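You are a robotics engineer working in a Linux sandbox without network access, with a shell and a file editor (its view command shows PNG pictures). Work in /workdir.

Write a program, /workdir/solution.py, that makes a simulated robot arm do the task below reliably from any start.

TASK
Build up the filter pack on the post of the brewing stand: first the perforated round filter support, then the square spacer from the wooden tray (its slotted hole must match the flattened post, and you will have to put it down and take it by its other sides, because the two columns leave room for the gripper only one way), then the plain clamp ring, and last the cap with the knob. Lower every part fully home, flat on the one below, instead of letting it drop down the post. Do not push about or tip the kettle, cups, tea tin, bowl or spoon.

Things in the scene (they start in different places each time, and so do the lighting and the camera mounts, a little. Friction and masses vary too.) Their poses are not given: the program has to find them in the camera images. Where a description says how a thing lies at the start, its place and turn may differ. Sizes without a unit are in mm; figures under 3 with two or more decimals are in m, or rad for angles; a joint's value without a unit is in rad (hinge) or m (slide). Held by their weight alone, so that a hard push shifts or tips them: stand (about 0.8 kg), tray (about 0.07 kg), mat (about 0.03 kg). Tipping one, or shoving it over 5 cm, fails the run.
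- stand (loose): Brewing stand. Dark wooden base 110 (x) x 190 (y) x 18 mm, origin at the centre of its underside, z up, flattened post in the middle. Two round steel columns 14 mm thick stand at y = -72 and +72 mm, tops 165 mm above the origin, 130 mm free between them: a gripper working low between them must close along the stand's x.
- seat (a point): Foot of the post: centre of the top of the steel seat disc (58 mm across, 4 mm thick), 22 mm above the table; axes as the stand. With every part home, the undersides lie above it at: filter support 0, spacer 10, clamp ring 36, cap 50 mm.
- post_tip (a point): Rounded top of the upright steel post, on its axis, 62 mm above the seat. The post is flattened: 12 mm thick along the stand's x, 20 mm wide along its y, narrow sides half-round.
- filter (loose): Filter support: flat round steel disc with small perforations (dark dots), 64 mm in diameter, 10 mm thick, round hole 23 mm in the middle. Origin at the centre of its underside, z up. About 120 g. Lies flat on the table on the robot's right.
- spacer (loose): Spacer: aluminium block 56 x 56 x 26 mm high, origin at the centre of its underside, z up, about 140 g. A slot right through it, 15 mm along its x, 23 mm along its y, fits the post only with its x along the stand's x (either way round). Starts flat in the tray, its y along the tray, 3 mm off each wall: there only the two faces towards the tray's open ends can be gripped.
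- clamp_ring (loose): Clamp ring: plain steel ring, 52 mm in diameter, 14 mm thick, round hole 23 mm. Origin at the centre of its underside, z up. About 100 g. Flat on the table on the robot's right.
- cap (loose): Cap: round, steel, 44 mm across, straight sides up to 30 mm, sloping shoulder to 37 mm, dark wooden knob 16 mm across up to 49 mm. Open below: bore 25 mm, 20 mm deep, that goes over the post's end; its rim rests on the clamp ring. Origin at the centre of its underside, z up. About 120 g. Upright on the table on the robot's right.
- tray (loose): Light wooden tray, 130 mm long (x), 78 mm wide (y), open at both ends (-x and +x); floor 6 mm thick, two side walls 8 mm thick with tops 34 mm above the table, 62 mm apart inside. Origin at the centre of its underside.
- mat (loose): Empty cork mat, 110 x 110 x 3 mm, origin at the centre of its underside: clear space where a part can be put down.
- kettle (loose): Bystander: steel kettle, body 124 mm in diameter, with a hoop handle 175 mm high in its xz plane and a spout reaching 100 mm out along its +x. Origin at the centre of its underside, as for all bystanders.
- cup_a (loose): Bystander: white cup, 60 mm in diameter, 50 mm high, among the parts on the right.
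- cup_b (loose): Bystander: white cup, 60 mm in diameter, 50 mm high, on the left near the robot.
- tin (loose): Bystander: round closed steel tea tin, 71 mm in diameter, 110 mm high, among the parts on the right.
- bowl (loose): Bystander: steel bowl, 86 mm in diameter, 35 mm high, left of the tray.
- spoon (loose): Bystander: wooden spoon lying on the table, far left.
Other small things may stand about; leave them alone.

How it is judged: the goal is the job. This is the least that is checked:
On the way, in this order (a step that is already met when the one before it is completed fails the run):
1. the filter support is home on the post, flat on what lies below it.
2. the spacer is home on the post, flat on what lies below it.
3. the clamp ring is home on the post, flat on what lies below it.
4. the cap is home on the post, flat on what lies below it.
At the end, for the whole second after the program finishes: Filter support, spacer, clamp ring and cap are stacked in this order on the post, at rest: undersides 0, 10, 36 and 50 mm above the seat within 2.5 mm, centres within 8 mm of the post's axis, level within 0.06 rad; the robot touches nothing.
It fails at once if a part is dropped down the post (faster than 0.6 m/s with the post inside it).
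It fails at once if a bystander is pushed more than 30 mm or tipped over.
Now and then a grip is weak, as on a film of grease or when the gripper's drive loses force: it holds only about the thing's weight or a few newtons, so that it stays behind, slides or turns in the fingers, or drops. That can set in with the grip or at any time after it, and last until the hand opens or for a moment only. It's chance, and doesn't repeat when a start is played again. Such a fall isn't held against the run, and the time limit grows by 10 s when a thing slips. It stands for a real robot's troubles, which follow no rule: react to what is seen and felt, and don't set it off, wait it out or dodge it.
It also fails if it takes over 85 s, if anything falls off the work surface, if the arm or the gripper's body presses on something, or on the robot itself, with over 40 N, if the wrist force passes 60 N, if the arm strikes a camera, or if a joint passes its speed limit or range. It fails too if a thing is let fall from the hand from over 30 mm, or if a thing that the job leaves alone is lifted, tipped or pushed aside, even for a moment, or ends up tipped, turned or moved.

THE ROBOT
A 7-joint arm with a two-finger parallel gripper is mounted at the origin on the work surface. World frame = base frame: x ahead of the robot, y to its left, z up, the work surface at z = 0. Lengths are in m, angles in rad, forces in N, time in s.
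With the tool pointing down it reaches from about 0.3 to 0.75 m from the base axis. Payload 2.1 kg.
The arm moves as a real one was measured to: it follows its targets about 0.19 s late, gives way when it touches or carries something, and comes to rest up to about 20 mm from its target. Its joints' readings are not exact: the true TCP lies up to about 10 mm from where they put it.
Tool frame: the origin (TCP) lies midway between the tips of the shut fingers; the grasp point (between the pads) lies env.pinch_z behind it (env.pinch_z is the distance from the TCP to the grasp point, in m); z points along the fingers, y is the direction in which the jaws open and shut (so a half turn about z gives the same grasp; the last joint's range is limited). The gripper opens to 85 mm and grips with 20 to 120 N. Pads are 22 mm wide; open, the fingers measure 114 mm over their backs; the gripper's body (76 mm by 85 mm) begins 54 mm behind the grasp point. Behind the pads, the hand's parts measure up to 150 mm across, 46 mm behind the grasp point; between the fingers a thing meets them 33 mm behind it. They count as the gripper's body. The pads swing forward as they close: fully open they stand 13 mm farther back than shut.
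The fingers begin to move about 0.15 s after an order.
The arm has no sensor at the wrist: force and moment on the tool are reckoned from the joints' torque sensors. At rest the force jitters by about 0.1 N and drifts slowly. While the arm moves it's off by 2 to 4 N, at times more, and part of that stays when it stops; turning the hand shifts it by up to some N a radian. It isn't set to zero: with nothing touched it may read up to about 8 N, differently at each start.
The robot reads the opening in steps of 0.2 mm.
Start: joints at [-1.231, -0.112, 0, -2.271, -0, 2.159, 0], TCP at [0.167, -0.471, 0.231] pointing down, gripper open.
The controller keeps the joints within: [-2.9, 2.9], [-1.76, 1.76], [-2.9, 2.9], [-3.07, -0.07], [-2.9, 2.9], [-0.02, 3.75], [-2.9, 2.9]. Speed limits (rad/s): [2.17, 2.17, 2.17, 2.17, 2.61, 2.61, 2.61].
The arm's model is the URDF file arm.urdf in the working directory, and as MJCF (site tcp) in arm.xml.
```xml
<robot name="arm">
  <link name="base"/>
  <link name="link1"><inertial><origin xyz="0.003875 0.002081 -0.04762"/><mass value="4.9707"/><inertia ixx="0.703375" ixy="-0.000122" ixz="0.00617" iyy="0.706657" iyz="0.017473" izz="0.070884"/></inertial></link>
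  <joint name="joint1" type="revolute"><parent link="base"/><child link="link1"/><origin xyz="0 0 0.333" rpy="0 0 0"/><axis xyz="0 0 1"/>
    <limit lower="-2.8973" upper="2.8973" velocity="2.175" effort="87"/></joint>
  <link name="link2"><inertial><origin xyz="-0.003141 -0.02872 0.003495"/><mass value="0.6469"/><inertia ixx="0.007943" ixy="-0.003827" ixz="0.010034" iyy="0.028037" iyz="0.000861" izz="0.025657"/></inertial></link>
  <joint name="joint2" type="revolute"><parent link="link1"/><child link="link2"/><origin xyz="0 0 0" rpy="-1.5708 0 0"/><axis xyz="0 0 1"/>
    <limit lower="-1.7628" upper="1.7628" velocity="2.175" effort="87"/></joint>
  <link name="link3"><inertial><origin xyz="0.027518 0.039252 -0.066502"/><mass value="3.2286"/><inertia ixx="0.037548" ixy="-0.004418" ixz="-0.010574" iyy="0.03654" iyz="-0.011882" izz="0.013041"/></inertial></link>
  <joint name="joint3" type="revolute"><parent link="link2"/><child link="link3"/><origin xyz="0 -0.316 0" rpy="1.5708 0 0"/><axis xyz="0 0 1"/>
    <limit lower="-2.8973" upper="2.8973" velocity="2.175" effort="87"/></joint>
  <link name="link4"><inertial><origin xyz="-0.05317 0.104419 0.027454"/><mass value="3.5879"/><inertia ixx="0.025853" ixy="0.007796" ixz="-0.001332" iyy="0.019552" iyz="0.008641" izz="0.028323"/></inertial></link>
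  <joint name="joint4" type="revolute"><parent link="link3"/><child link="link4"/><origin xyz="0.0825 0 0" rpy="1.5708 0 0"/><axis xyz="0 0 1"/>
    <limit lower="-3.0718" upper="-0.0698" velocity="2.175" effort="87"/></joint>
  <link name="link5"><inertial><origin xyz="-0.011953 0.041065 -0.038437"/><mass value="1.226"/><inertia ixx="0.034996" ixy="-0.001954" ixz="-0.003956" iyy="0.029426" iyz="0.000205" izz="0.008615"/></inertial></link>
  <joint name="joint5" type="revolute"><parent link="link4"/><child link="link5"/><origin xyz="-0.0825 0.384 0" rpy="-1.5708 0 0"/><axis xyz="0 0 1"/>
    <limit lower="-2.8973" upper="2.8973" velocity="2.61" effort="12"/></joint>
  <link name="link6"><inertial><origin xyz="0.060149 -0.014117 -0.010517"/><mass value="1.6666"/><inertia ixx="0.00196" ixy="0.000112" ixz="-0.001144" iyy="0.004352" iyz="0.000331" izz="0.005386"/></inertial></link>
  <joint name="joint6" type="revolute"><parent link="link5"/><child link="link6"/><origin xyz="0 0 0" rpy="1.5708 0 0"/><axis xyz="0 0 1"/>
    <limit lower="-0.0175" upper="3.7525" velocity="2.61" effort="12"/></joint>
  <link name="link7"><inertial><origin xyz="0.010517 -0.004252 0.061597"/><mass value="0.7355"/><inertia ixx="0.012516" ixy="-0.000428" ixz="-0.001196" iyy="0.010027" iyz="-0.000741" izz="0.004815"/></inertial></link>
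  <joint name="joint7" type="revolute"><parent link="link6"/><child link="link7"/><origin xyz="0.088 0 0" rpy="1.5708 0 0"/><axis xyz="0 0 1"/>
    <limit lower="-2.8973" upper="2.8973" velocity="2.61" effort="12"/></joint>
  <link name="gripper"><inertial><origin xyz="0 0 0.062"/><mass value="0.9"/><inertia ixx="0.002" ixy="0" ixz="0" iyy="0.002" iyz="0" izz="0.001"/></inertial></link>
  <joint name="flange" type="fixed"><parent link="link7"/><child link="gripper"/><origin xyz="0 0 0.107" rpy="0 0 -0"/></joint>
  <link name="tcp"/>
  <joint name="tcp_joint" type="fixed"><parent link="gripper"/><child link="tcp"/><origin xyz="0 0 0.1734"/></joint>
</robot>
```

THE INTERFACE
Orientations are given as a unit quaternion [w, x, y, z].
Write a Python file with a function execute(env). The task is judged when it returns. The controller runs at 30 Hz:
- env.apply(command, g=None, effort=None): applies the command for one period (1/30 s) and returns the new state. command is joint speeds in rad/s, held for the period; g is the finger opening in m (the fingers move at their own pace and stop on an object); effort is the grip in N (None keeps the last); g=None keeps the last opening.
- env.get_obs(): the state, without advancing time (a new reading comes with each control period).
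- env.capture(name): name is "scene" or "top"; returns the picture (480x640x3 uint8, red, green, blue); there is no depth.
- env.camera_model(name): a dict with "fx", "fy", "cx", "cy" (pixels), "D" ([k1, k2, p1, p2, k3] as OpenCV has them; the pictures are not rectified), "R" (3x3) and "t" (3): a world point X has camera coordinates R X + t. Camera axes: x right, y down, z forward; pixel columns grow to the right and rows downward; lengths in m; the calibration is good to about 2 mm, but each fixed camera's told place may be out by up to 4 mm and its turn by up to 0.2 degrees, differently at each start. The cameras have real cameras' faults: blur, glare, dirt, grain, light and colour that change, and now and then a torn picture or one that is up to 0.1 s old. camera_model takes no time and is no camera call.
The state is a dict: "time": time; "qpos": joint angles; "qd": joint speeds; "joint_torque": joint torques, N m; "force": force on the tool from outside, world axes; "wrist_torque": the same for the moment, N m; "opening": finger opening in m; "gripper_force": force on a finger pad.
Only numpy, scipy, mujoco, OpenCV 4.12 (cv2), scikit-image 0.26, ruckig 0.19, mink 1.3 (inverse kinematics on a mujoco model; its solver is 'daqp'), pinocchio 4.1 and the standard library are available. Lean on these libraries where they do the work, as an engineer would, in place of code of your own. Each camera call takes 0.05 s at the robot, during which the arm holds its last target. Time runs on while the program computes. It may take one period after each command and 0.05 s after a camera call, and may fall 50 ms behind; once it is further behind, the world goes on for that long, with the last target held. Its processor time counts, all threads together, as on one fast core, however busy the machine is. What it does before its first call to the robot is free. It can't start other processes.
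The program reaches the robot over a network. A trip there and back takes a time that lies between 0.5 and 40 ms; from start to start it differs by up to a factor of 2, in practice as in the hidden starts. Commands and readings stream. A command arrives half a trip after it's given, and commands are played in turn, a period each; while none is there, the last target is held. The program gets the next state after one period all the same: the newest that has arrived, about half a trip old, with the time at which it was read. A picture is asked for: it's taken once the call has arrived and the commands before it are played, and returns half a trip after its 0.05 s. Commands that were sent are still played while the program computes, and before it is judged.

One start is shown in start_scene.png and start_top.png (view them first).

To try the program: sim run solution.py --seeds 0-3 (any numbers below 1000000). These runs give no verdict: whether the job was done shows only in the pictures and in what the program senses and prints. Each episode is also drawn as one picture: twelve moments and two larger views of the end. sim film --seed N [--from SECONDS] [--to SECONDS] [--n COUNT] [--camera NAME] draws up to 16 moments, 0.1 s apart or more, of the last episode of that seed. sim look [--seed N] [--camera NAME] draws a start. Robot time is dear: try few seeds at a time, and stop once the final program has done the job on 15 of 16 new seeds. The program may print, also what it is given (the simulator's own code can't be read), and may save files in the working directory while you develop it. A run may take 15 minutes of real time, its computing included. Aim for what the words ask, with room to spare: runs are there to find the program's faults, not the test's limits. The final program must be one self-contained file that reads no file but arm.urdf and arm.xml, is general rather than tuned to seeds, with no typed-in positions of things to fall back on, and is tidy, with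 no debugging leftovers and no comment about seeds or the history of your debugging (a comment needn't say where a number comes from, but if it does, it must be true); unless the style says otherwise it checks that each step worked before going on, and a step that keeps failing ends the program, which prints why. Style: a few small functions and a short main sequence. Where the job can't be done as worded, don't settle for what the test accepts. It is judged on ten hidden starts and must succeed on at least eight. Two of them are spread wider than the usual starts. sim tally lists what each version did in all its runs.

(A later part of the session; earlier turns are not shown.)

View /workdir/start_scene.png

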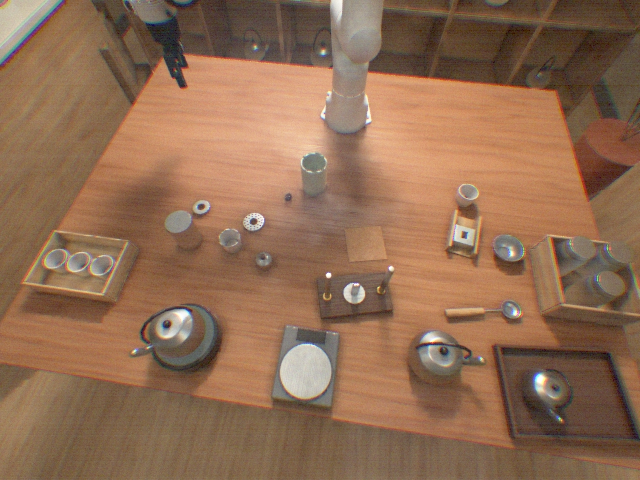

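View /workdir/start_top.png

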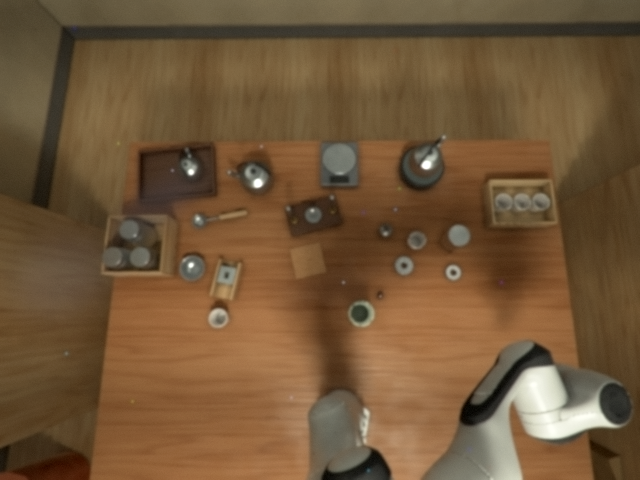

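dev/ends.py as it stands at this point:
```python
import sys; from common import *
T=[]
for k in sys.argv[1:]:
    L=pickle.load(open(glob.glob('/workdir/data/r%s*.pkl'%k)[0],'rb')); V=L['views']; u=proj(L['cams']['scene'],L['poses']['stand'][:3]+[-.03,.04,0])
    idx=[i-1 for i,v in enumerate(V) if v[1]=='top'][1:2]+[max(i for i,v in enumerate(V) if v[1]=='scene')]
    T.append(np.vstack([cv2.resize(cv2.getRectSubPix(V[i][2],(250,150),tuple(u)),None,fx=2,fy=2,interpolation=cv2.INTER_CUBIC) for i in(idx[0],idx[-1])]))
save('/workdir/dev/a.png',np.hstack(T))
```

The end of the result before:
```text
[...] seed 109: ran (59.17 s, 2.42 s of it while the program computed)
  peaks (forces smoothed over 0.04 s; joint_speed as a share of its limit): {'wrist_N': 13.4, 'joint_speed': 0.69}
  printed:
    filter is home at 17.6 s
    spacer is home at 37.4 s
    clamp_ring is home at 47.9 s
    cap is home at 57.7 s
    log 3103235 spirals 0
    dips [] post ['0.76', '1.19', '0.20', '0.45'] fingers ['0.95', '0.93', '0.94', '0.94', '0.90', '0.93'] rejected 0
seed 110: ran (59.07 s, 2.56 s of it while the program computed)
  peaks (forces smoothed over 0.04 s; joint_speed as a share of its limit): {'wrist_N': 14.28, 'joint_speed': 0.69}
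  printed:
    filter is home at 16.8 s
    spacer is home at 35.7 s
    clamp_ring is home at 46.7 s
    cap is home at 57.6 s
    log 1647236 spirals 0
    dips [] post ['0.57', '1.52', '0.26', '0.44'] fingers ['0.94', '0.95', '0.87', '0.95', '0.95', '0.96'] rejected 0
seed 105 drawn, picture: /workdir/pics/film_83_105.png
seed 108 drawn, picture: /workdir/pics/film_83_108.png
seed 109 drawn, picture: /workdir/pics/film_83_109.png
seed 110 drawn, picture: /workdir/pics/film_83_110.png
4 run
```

```bash
cd /workdir; python dev/ends.py 1104442 0718364 3103235 1647236
```

View /workdir/dev/a.png

View /workdir/pics/film_83_109.png

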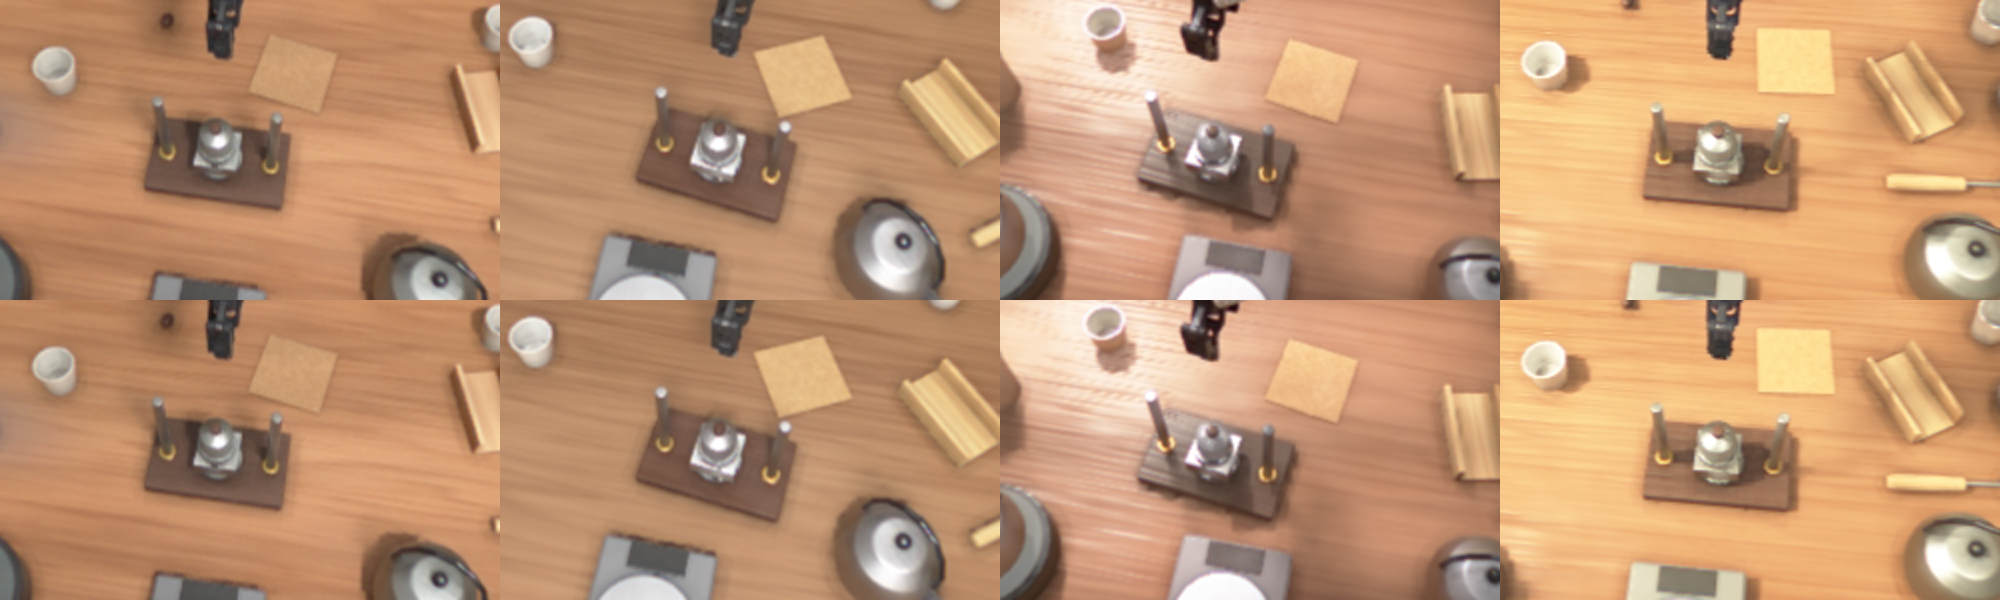

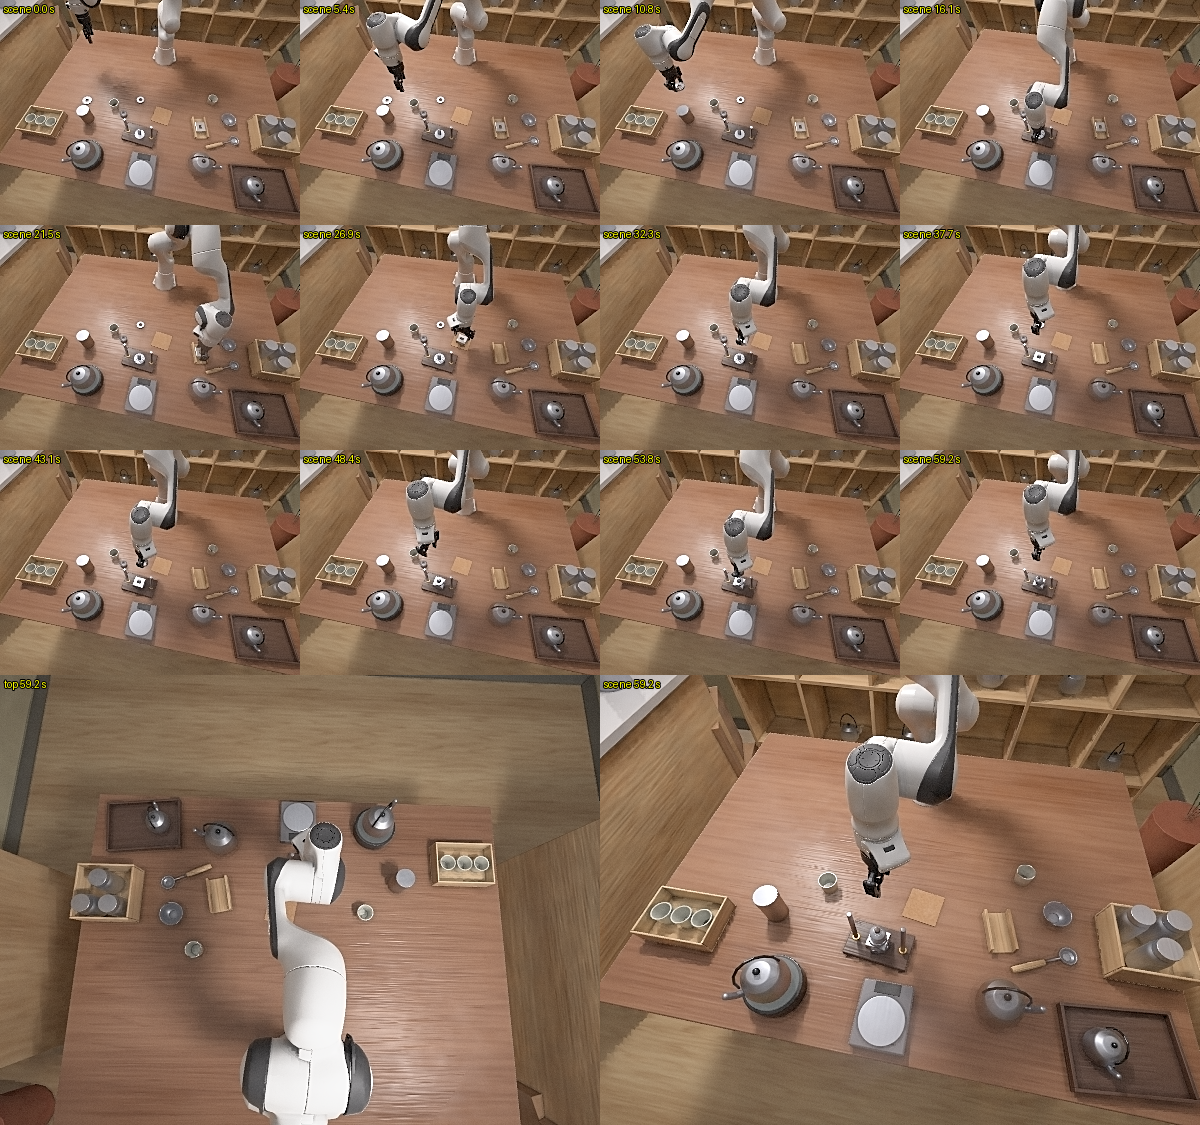

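```bash
cd /workdir; md5sum solution.py; sim run solution.py --seeds 200-207
```

```text
1f4eb97c05d48f195f5e6db97f9413c5  solution.py
seed 200: ran (59.9 s, 2.34 s of it while the program computed)
  peaks (forces smoothed over 0.04 s; joint_speed as a share of its limit): {'wrist_N': 16.68, 'joint_speed': 0.69}
  printed:
    filter is home at 16.0 s
    spacer is home at 34.2 s
    clamp_ring is home at 47.2 s
    cap is home at 58.5 s
seed 201: ran (58.39 s, 2.34 s of it while the program computed)
  peaks (forces smoothed over 0.04 s; joint_speed as a share of its limit): {'wrist_N': 12.93, 'joint_speed': 0.69}
  printed:
    filter is home at 16.3 s
    spacer is home at 35.5 s
    clamp_ring is home at 46.4 s
    cap is home at 57.0 s
seed 202: ran (59.33 s, 2.32 s of it while the program computed)
  peaks (forces smoothed over 0.04 s; joint_speed as a share of its limit): {'wrist_N': 15.93, 'joint_speed': 0.69}
  printed:
    filter is home at 16.3 s
    spacer is home at 34.7 s
    clamp_ring is home at 46.8 s
    cap is home at 58.0 s
seed 203: ran (62.49 s, 2.57 s of it while the program computed)
  peaks (forces smoothed over 0.04 s; joint_speed as a share of its limit): {'wrist_N': 17.65, 'joint_speed': 0.69}
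  printed:
    filter is home at 17.0 s
    spacer is home at 36.2 s
    clamp_ring is home at 49.3 s
    cap is home at 61.1 s
seed 204: ran (61.42 s, 2.47 s of it while the program computed)
  peaks (forces smoothed over 0.04 s; joint_speed as a share of its limit): {'wrist_N': 13.79, 'joint_speed': 0.69}
  printed:
    filter is home at 17.0 s
    spacer is home at 37.2 s
    clamp_ring is home at 47.7 s
    cap is home at 60.0 s
seed 205: ran (60.75 s, 2.38 s of it while the program computed)
  peaks (forces smoothed over 0.04 s; joint_speed as a share of its limit): {'wrist_N': 13.14, 'joint_speed': 0.69}
  printed:
    filter is home at 16.7 s
    spacer is home at 36.9 s
    clamp_ring is home at 47.9 s
    cap is home at 59.4 s
seed 206: ran (61.45 s, 2.26 s of it while the program computed)
  peaks (forces smoothed over 0.04 s; joint_speed as a share of its limit): {'wrist_N': 17.5, 'joint_speed': 0.69}
  printed:
    filter is home at 17.6 s
    spacer is home at 36.4 s
    clamp_ring is home at 49.5 s
    cap is home at 60.1 s
seed 207: ran (61.38 s, 2.33 s of it while the program computed)
  peaks (forces smoothed over 0.04 s; joint_speed as a share of its limit): {'wrist_N': 12.16, 'joint_speed': 0.69}
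  printed:
    filter is home at 15.7 s
    spacer is home at 36.6 s
    clamp_ring is home at 48.7 s
    cap is home at 60.0 s
seed 200 drawn, picture: /workdir/pics/film_91_200.png
seed 201 drawn, picture: /workdir/pics/film_91_201.png
seed 202 drawn, picture: /workdir/pics/film_91_202.png
seed 203 drawn, picture: /workdir/pics/film_91_203.png
seed 204 drawn, picture: /workdir/pics/film_91_204.png
seed 205 drawn, picture: /workdir/pics/film_91_205.png
seed 206 drawn, picture: /workdir/pics/film_91_206.png
seed 207 drawn, picture: /workdir/pics/film_91_207.png
8 run
```

```bash
cd /workdir; sim run solution.py --seeds 208-215
```

```text
seed 208: ran (60.32 s, 2.35 s of it while the program computed)
  peaks (forces smoothed over 0.04 s; joint_speed as a share of its limit): {'wrist_N': 12.26, 'joint_speed': 0.69}
  printed:
    filter is home at 16.9 s
    spacer is home at 36.7 s
    clamp_ring is home at 48.2 s
    cap is home at 59.0 s
seed 209: ran (62.13 s, 3.04 s of it while the program computed)
  peaks (forces smoothed over 0.04 s; joint_speed as a share of its limit): {'wrist_N': 11.52, 'joint_speed': 0.61}
  printed:
    filter: the part would not go home as it was held; looking again
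    filter: the part does not look home; looking again
    filter: the fingers closed to 49 mm; looking again
    filter: there is no room for the fingers beside the filter; looking again
    Stopping: the filter is nowhere to be seen
seed 210: ran (58.89 s, 2.35 s of it while the program computed)
  peaks (forces smoothed over 0.04 s; joint_speed as a share of its limit): {'wrist_N': 16.04, 'joint_speed': 0.69}
  printed:
    filter is home at 16.2 s
    spacer is home at 34.8 s
    clamp_ring is home at 46.6 s
    cap is home at 57.5 s
seed 211: ran (58.35 s, 2.32 s of it while the program computed)
  peaks (forces smoothed over 0.04 s; joint_speed as a share of its limit): {'wrist_N': 12.52, 'joint_speed': 0.69}
  printed:
    filter is home at 15.9 s
    spacer is home at 35.4 s
    clamp_ring is home at 46.7 s
    cap is home at 57.0 s
seed 212: ran (81.88 s, 2.77 s of it while the program computed)
  peaks (forces smoothed over 0.04 s; joint_speed as a share of its limit): {'wrist_N': 12.76, 'joint_speed': 0.69}
  printed:
    filter is home at 17.2 s
    spacer is home at 36.8 s
    clamp_ring is home at 47.0 s
    cap: the part would not go home as it was held; looking again
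    cap is home at 80.5 s
seed 213: ran (60.58 s, 2.49 s of it while the program computed)
  peaks (forces smoothed over 0.04 s; joint_speed as a share of its limit): {'wrist_N': 12.64, 'joint_speed': 0.69}
  printed:
    filter is home at 17.5 s
    spacer is home at 37.1 s
    clamp_ring is home at 47.6 s
    cap is home at 59.2 s
seed 214: ran (61.31 s, 2.48 s of it while the program computed)
  peaks (forces smoothed over 0.04 s; joint_speed as a share of its limit): {'wrist_N': 13.93, 'joint_speed': 0.69}
  printed:
    filter is home at 18.0 s
    spacer is home at 37.6 s
    clamp_ring is home at 49.5 s
    cap is home at 59.9 s
seed 215: ran (58.83 s, 2.38 s of it while the program computed)
  peaks (forces smoothed over 0.04 s; joint_speed as a share of its limit): {'wrist_N': 15.9, 'joint_speed': 0.69}
  printed:
    filter is home at 16.6 s
    spacer is home at 35.6 s
    clamp_ring is home at 46.9 s
    cap is home at 57.4 s
seed 208 drawn, picture: /workdir/pics/film_99_208.png
seed 209 drawn, picture: /workdir/pics/film_99_209.png
seed 210 drawn, picture: /workdir/pics/film_99_210.png
seed 211 drawn, picture: /workdir/pics/film_99_211.png
seed 212 drawn, picture: /workdir/pics/film_99_212.png
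seed 213 drawn, picture: /workdir/pics/film_99_213.png
seed 214 drawn, picture: /workdir/pics/film_99_214.png
seed 215 drawn, picture: /workdir/pics/film_99_215.png
8 run
```

View /workdir/pics/film_99_209.png

View /workdir/pics/film_99_212.png

```bash
cd /workdir; sim tally | tail -30
```

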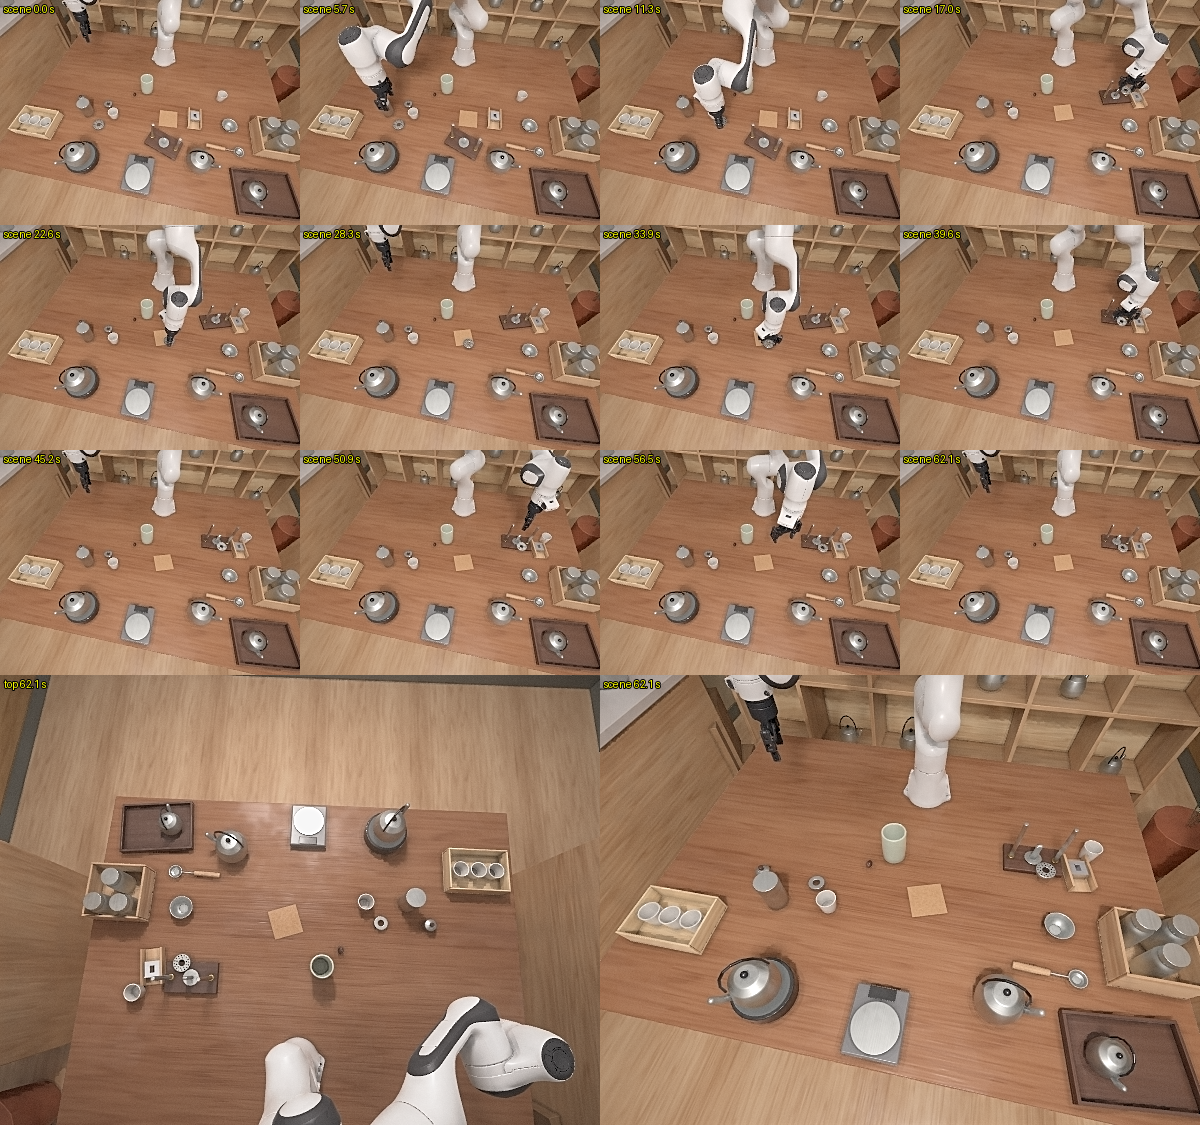

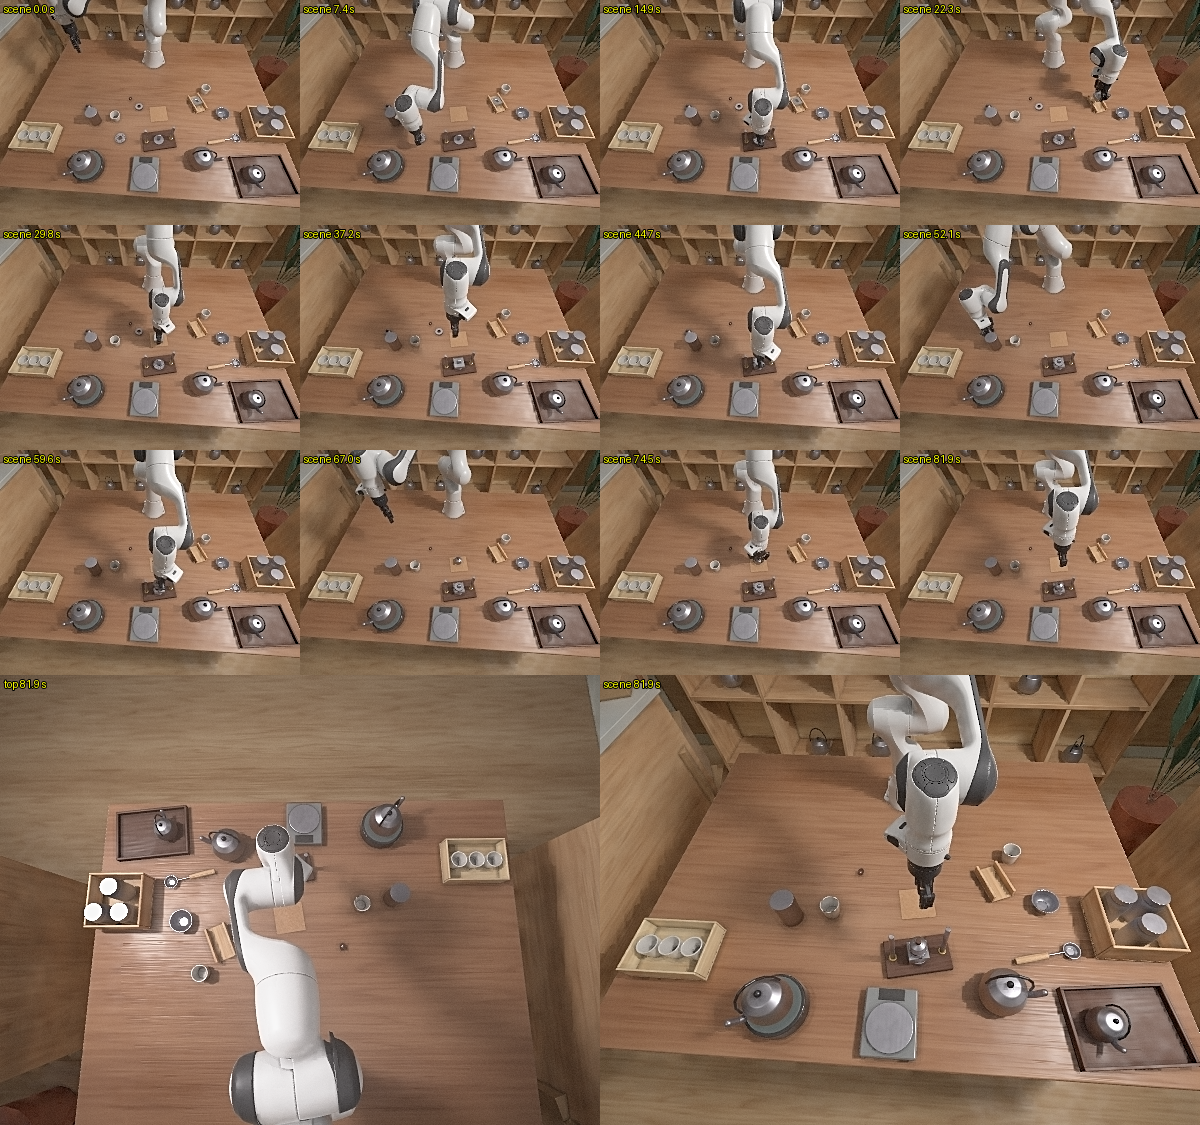

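```text
versions 1-2: 17 runs
version 3, dev/cal.py: 1 runs, on seeds 13; peak wrist force 11 N, highest fall 0 mm, largest shift of a thing to be left alone 1 mm
version 4, dev/traced.py: 1 runs, on seeds 13; peak wrist force 3 N, highest fall 0 mm, largest shift of a thing to be left alone 0 mm
version 5, dev/traced.py: 1 runs, on seeds 13; peak wrist force 10 N, highest fall 1 mm, largest shift of a thing to be left alone 0 mm
version 6, dev/traced.py: 1 runs, on seeds 13; peak wrist force 17 N, highest fall 6 mm, largest shift of a thing to be left alone 2 mm
version 7, dev/traced.py: 4 runs, on seeds 0-3; peak wrist force 65 N, highest fall 0 mm, largest shift of a thing to be left alone 222 mm
version 8, dev/traced.py: 6 runs, on seeds 4-9; peak wrist force 16 N, highest fall 0 mm, largest shift of a thing to be left alone 3 mm
version 9, dev/grab.py: 32 runs, on seeds 100-131; peak wrist force 0 N, highest fall 0 mm, largest shift of a thing to be left alone 0 mm
version 10, dev/traced.py: 8 runs, on seeds 100-107; peak wrist force 16 N, highest fall 0 mm, largest shift of a thing to be left alone 2 mm
version 11, dev/injected.py: 4 runs, on seeds 100-102,104; peak wrist force 13 N, highest fall 81 mm, largest shift of a thing to be left alone 2 mm
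version 12, dev/injected.py: 4 runs, on seeds 100-102,104; peak wrist force 13 N, highest fall 29 mm, largest shift of a thing to be left alone 14 mm
version 13, dev/traced.py: 4 runs, on seeds 105,108-110; peak wrist force 16 N, highest fall 0 mm, largest shift of a thing to be left alone 1 mm
version 14, solution.py as it stands: 16 runs, on seeds 200-215; peak wrist force 18 N, highest fall 1 mm, largest shift of a thing to be left alone 352 mm
```

```bash
cd /workdir; cat dev/grab.py; cat dev/ts.py; ls data | head -100; cat dev/rec.py
```

```text
import numpy as np, pickle, time, os
def execute(env):
    d={'cams':{n:env.camera_model(n) for n in('scene','top')},'obs':env.get_obs(),'pinch':env.pinch_z}
    d['img']={n:[env.capture(n) for _ in range(3)] for n in('scene','top')}
    print(d['cams'],d['obs'],d['pinch'],env.get_obs()['time'],[a for a in dir(env) if not a.startswith('_')])
    k=len([f for f in os.listdir('data') if f.startswith('s')])
    pickle.dump(d,open('data/s%d_%d.pkl'%(k,int(abs(d['cams']['top']['t'][0])*1e6)),'wb'))
import sys
from tv import *
exec(open('p1b_hand.py').read()+open('p1c_scene.py').read())
_s=search
def search(v,n,*a,**k):
    r=_s(v,n,*a,**k); print(n,*['%.2f'%x[0] for x in r],end=' | '); return r
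T=[]
for i,d in list(enumerate(load()))[int(sys.argv[1]):][:16]:
    t0=time.process_time(); s=Scene(Env(d)); print('\n  ',i,round(time.process_time()-t0,2),(s.poses['spacer']-s.poses['tray'])*[1e3,1e3,1e3,57.3],
      [round(max(clearance(s.obstacles(n),np.r_[s.poses[n][:2],-setback(p.width+.018),y],p.width+.018) for y in s.poses['spacer'][3]+np.arange(0,6.28,np.pi/16))*1e3) for n,p in PARTS.items()])
    v=s.backdrop; im=cv2.resize(v.rgb,None,fx=2,fy=2)
    for n,c in [(n,dict(filter=(255,0,0),clamp_ring=(0,255,0),cap=(0,0,255),spacer=(255,0,255),mat=(0,255,255)).get(n,(255,255,255))) for n in s.poses]+[(0,(255,255,0))]:
        for so in sum(s.things(n) if n else s.extras,[]): cv2.polylines(im,[cv2.convexHull((v.project(so)*2+1).astype('i4'))],True,c,2)
    T.append(cv2.resize(im[220:820,160:1160],None,fx=.5,fy=.5,interpolation=cv2.INTER_AREA))
save('a.png',np.vstack([np.hstack(T[i:i+4]) for i in range(0,16,4)]))
M.pk
cal2.pkl
ident.pkl
r0012204.pkl
r0023402.pkl
r0535631.pkl
r0598387.pkl
r0655846.pkl
r0718364.pkl
r0868510.pkl
r1005209.pkl
r1076072.pkl
r1104442.pkl
r1136755.pkl
r1296993.pkl
r1512317.pkl
r1590028.pkl
r1647236.pkl
r1825103.pkl
r2063075.pkl
r2478441.pkl
r3103235.pkl
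r3246961.pkl
r4137516.pkl
r4748114.pkl
s0_6558.pkl
s10_25652.pkl
s11_16677.pkl
s12_10067.pkl
s13_10052.pkl
s14_18790.pkl
s15_7361.pkl
s16_122.pkl
s17_5356.pkl
s18_8685.pkl
s19_10760.pkl
s1_24784.pkl
s20_20630.pkl
s21_12969.pkl
s22_11044.pkl
s23_15900.pkl
s24_7183.pkl
s25_31032.pkl
s26_16472.pkl
s27_1103.pkl
s28_5011.pkl
s29_22859.pkl
s2_18251.pkl
s30_4469.pkl
s31_13346.pkl
s32_14180.pkl
s33_14828.pkl
s34_38242.pkl
s35_23827.pkl
s36_3018.pkl
s37_2203.pkl
s38_5107.pkl
s39_20646.pkl
s3_5983.pkl
s40_18750.pkl
s41_7171.pkl
s42_21550.pkl
s43_12745.pkl
s44_4745.pkl
s45_7674.pkl
s46_32870.pkl
s47_12340.pkl
s4_234.pkl
s5_41375.pkl
s6_15123.pkl
s7_47481.pkl
s8_11367.pkl
s9_32469.pkl


import pickle as _pk, time as _tm, traceback as _tb
np.set_printoptions(precision=1,suppress=True,linewidth=170)
_ex=execute
def execute(env):
    L=dict(log=[],views=[],ev=[],cams={n:env.camera_model(n) for n in('scene','top')}); G=globals(); A=[]
    def ev(*a): L['ev'].append('%.1f '%env.get_obs()['time']+' '.join(map(str,a)))
    def hook(o,n,f):
        g=o[n] if isinstance(o,dict) else getattr(o,n)
        def w(*a,**k): r=g(*a,**k); f(r,*a); return r
        o.__setitem__(n,w) if isinstance(o,dict) else setattr(o,n,w)
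    hook(Arm,'__init__',lambda r,a,*x:A.append(a))
    hook(Arm,'step',lambda r,a,*x:L['log'].append((a.goal,a.pose,a.state,a.sent,a.push,a.holding)))
    hook(View,'__init__',lambda r,v,*x:L['views'].append((env.get_obs(),v.name,v.rgb,A[0].error.copy())))
    hook(Scene,'__init__',lambda r,s,*x:L.update(poses=dict(s.poses)))
    hook(Arm,'learn',lambda r,a,d,o,n:ev('learn',r,o*1e3))
    hook(Arm,'lower',lambda r,a,f,*x:ev('lower',r,a.pose*1e3,'floor %.1f'%(f*1e3),'dev',(a.pose-a.goal)*1e3))
    hook(G,'find_fingers',lambda r,*x:ev('fingers %.2f'%r[0]))
    hook(G,'refine',lambda r,v,s,p,*x:L['log'] and ev('refine',len(s),'%.2f'%r[0],(r[1]-p)*1e3))
    hook(G,'search',lambda r,v,n,*x:L['log'] and ev('search',n,'%.2f'%r[0][0],r[0][1]*1e3))
    for n in('straddle','close','thread','put_on_mat','feel_for_hole','recover','press_flat'): hook(G,n,lambda r,a,*x,n=n:ev('==',n,r,'open %.1f'%(a.state['opening']*1e3)))
    hook(Scene,'on_post',lambda r,s,v,n,*x:ev('onpost',n,'%.3f %.2f'%r))
    try: _ex(env)
    finally:
        k='%07d'%(abs(L['cams']['top']['t'][0])*1e8); print('log',k,'spirals',sum('feel' in e for e in L['ev'])); print('dips',sorted({round(l[2]['time']) for l in L['log'] if l[5] and l[2]['gripper_force']<17}),'post',[e.split()[-1] for e in L['ev'] if 'onpost' in e],'fingers',[e.split()[-1] for e in L['ev'] if ' fingers' in e],'rejected',sum('learn False' in e for e in L['ev'])); _pk.dump(L,open('data/r%s.pkl'%k,'wb'))
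```

```bash
cd /workdir; cat dev/tv.py; sed -i '/print(d/d' dev/grab.py; sim run dev/grab.py --seeds 209 | tail -1;  sim run dev/grab.py --seeds 212 | tail -1; ls data | grep -E 's4[89]'; cd dev; cat > t1.py <<'EOF'
import sys
from tv import *
exec(open('p1b_hand.py').read()+open('p1c_scene.py').read())
_s=search
def search(v,n,*a,**k):
    r=_s(v,n,*a,**k); print(n,*['%.2f %s'%(x[0],np.round(x[1][[0,1,3]],2)) for x in r]); return r
_r=refine
def refine(v,s,p,*a,**k):
    r=_r(v,s,p,*a,**k); print('    refine',v.name,'%.2f'%r[0],r[1]*1e3,(r[1]-p)*1e3); return r
T=[];D=load()
for i in map(int,sys.argv[1:]):
    s=Scene(Env(D[i])); print(i,s.top_shift*1e3); row=[]
    for v in s.first_views:
        im=cv2.resize(v.rgb,None,fx=2,fy=2)
        for n,c in [(n,dict(filter=(255,0,0),clamp_ring=(0,255,0),cap=(0,0,255),spacer=(255,0,255),mat=(0,255,255)).get(n,(255,255,255))) for n in s.poses]+[(0,(255,255,0))]:
            for so in sum(s.things(n) if n else s.extras,[]): cv2.polylines(im,[cv2.convexHull((v.project(so)*2+1).astype('i4'))],True,c,1)
        row.append(im[200:820,160:1160])
    T.append(np.hstack(row))
save('a.png',np.vstack(T))
EOF
python t1.py 48 49
```

View /workdir/dev/a.png

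```text
import os; os.environ['OPENBLAS_NUM_THREADS']='1'
from common import *; import time
exec(open('p0_head.py').read()+open('p1_vision.py').read())
np.set_printoptions(precision=1,suppress=True,linewidth=170)
class Env:
    def __init__(s,d): s.d=d; s.k=0
    def camera_model(s,n): return dict(s.d['cams'][n])
    def capture(s,n): s.k+=1; return s.d['img'][n][s.k%len(s.d['img'][n])]
if __name__=='__main__':
  reg=near((0,0),.8)&~near((0,0),.28)&(abs(GRID[...,1])<.55)
  for i,d in enumerate(load()):
    t0=time.process_time(); e=Env(d); V=[View(e,n) for n in('scene','top')]; print('--',i)
    for n in ('stand','tray','mat','tin','cup','filter','clamp_ring','cap'):
        C=candidates(V,n,reg&((GRID[...,1]<0)|(n in YAW_PERIOD)),3)
        a,b=[refine(v,n,C[0][0]) for v in V]
        if n=='stand': V[1].camera['t']=V[1].camera['t']+V[1].camera['R']@(b[0]-a[0])[:3]
        print('%-10s'%n,a[0]*[1e3,1e3,0,57.3],(b[0]-a[0])*[1e3,1e3,0,57.3],'%.2f %.2f |'%(a[1],b[1]),*['%d,%d:%.2f'%(*p[:2]*1e3,s) for p,s in C])
    print(time.process_time()-t0)
1 run
1 run
s48_12692.pkl
s49_18924.pkl
stand 0.54 [0.3 0.4 1.6]
    refine scene 0.61 [ 293.6  427.1    0.  1559.9] [ -0.4  -1.9   0.  -10.9]
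    refine top 0.90 [ 297.6  430.2    0.  1520.9] [  4.    3.1   0.  -39.1]
tray 0.69 [0.5 0.3 0.3] 0.55 [0.5 0.5 2.4]
    refine scene 0.84 [478.3 261.1   0.   41.5] [  -1.7    6.1    0.  -220.3]
    refine scene 0.71 [ 498.6  462.2    0.  2282.4] [-11.4   9.2   0.  -73.8]
tin 0.80 [ 0.6 -0.4  0. ] 0.59 [ 0.5 -0.2  0. ]
    refine scene 0.81 [ 567.8 -386.5    0.     0. ] [3.8 3.5 0.  0. ]
    refine scene 0.48 [ 542.6 -229.     0.     0. ] [-0.4 -4.   0.   0. ]
cup 0.73 [ 0.6 -0.2  0. ]
    refine scene 0.80 [ 557.9 -224.4    0.     0. ] [-0.1  3.6  0.   0. ]
filter 0.88 [ 0.6 -0.3  0. ] 0.84 [ 0.5 -0.3  0. ] 0.68 [ 0.5 -0.5  0. ] 0.62 [0.7 0.1 0. ]
    refine scene 0.84 [ 637.5 -294.4    0.     0. ] [1.5 2.6 0.  0. ]
    refine scene 0.71 [ 486.5 -286.5    0.     0. ] [0.5 4.5 0.  0. ]
    refine top 0.87 [ 489.2 -472.8    0.     0. ] [0.2 7.2 0.  0. ]
    refine scene 0.76 [672.3 101.2   0.    0. ] [-2.7  5.2  0.   0. ]
clamp_ring 0.83 [ 0.5 -0.3  0. ] 0.78 [ 0.5 -0.5  0. ] 0.72 [ 0.6 -0.3  0. ] 0.58 [0.7 0.1 0. ]
    refine scene 0.89 [ 487.1 -286.2    0.     0. ] [1.1 1.8 0.  0. ]
    refine top 0.91 [ 486.  -471.4    0.     0. ] [-0.   5.6  0.   0. ]
    refine scene 0.61 [ 638.6 -294.4    0.     0. ] [2.6 2.6 0.  0. ]
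    refine scene 0.75 [672.3 102.4   0.    0. ] [-2.7  6.4  0.   0. ]
cap 0.84 [ 0.5 -0.5  0. ] 0.61 [ 0.5 -0.3  0. ] 0.51 [0.7 0.1 0. ] 0.48 [ 0.6 -0.3  0. ]
    refine top 0.90 [ 483. -467.    0.    0.] [0. 1. 0. 0.]
    refine scene 0.68 [ 491.9 -282.5    0.     0. ] [-0.1 -0.5  0.   0. ]
    refine scene 0.42 [675.6 101.2   0.    0. ] [6.6 2.2 0.  0. ]
    refine scene 0.43 [ 636.6 -289.9    0.     0. ] [0.6 1.1 0.  0. ]
kettle 0.78 [0.7 0.3 0. ]
bowl 0.90 [0.5 0.5 0. ]
cup 0.63 [0.7 0.1 0. ]
tin 0.73 [ 0.3 -0.1  0. ] 0.38 [0.6 0.4 0. ]
mat 0.83 [0.5 0.1 0. ] 0.43 [0.6 0.1 1.1] 0.42 [0.5 0.1 0.5]
    refine scene 0.67 [513.7 107.4   0.   68.5] [ 0.7  5.4  0.  68.5]
    refine scene 0.55 [ 552.1   93.     0.  1047.1] [ 0.1  0.   0.  -0.1]
    refine scene 0.56 [495.1 138.4   0.  524. ] [0.1 0.4 0.  0.4]
trinket 0.64 [ 0.4 -0.1  0. ] 0.55 [0.7 0.3 0. ] 0.52 [ 0.5 -0.2  0. ] 0.50 [0.6 0.3 0. ]
    refine scene 0.80 [ 477.7  262.1    6.  1633.9] [-0.7  1.   0.  21.6]
48 [4.  3.1 0. ]
stand 0.76 [0.7 0.1 0.3]
    refine scene 0.81 [671.4  65.9   0.  197.4] [ -0.6   2.9   0.  -64.4]
    refine top 0.89 [674.6  64.    0.  198.6] [ 3.2 -2.   0.   1.2]
tray 0.61 [0.4 0.3 0.3] 0.41 [0.3 0.4 0.3]
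    refine scene 0.79 [390.  310.5   0.  379. ] [  0.    1.5   0.  117.2]
    refine scene 0.73 [271.3 384.    0.  281.9] [-4.7 -3.   0.  20.1]
tin 0.91 [ 0.6 -0.3  0. ] 0.48 [ 0.5 -0.2  0. ]
    refine scene 0.89 [ 561.8 -332.6    0.     0. ] [0.8 0.4 0.  0. ]
    refine scene 0.57 [ 515.5 -217.     0.     0. ] [-15.5 -19.    0.    0. ]
cup 0.78 [ 0.5 -0.2  0. ]
    refine scene 0.82 [ 535.8 -210.7    0.     0. ] [-1.2 -0.7  0.   0. ]
filter 0.94 [ 0.7 -0.2  0. ] 0.83 [ 0.4 -0.1  0. ] 0.53 [ 0.5 -0.4  0. ] 0.36 [ 0.1 -0.2  0. ]
    refine scene 0.83 [ 669.4 -161.5    0.     0. ] [0.4 0.5 0.  0. ]
    refine scene 0.60 [438.7 -71.8   0.    0. ] [-2.3  0.2  0.   0. ]
    refine top 0.89 [ 480.  -397.1    0.     0. ] [-9.  10.9  0.   0. ]
    refine scene 0.29 [ 146.5 -225.7    0.     0. ] [-3.5 -0.7  0.   0. ]
clamp_ring 0.93 [ 0.4 -0.1  0. ] 0.81 [ 0.7 -0.2  0. ] 0.59 [ 0.5 -0.4  0. ] 0.32 [ 0.8 -0.   0. ]
    refine scene 0.94 [442.4 -72.    0.    0. ] [1.4 0.  0.  0. ]
    refine scene 0.61 [ 669.9 -160.8    0.     0. ] [0.9 1.2 0.  0. ]
    refine top 0.91 [ 479.3 -396.     0.     0. ] [-3.7  6.   0.   0. ]
    refine scene 0.71 [788.1 -49.6   0.    0. ] [ -0.9 -10.6   0.    0. ]
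cap 0.84 [ 0.5 -0.4  0. ] 0.68 [ 0.5 -0.1  0. ] 0.50 [ 0.7 -0.2  0. ] 0.42 [ 0.8 -0.1  0. ]
    refine top 0.87 [ 476.4 -387.8    0.     0. ] [-0.6  5.2  0.   0. ]
    refine scene 0.64 [455.7 -69.    0.    0. ] [8.7 0.  0.  0. ]
    refine scene 0.30 [ 667.2 -161.3    0.     0. ] [1.2 0.7 0.  0. ]
    refine scene 0.77 [794.8 -49.2   0.    0. ] [ 8.8 -1.2  0.   0. ]
kettle 0.81 [0.8 0.3 0. ]
bowl 0.91 [0.5 0.5 0. ]
cup 0.71 [0.3 0.4 0. ]
tin 0.42 [0.6 0.5 0. ] 0.30 [ 0.2 -0.6  0. ]
mat 0.79 [0.5 0.1 0.3] 0.42 [0.5 0.1 1.1] 0.38 [0.5 0.1 0.3]
    refine scene 0.71 [486.8  59.5   0.  146.6] [  -2.2   -0.5    0.  -115.2]
    refine scene 0.40 [ 535.7   50.5    0.  1156.4] [  7.7  -0.5   0.  109.2]
    refine scene 0.44 [445.5  53.4   0.  103.3] [  -4.5    2.4    0.  -158.5]
trinket 0.75 [ 0.4 -0.1  0. ] 0.67 [ 0.5 -0.4  0. ] 0.61 [0.7 0.3 0. ] 0.57 [0.3 0.3 0. ]
    refine scene 0.71 [ 389.   309.7    6.  1977.7] [-1.  -0.8  0.  27.9]
49 [ 3.2 -2.   0. ]
```

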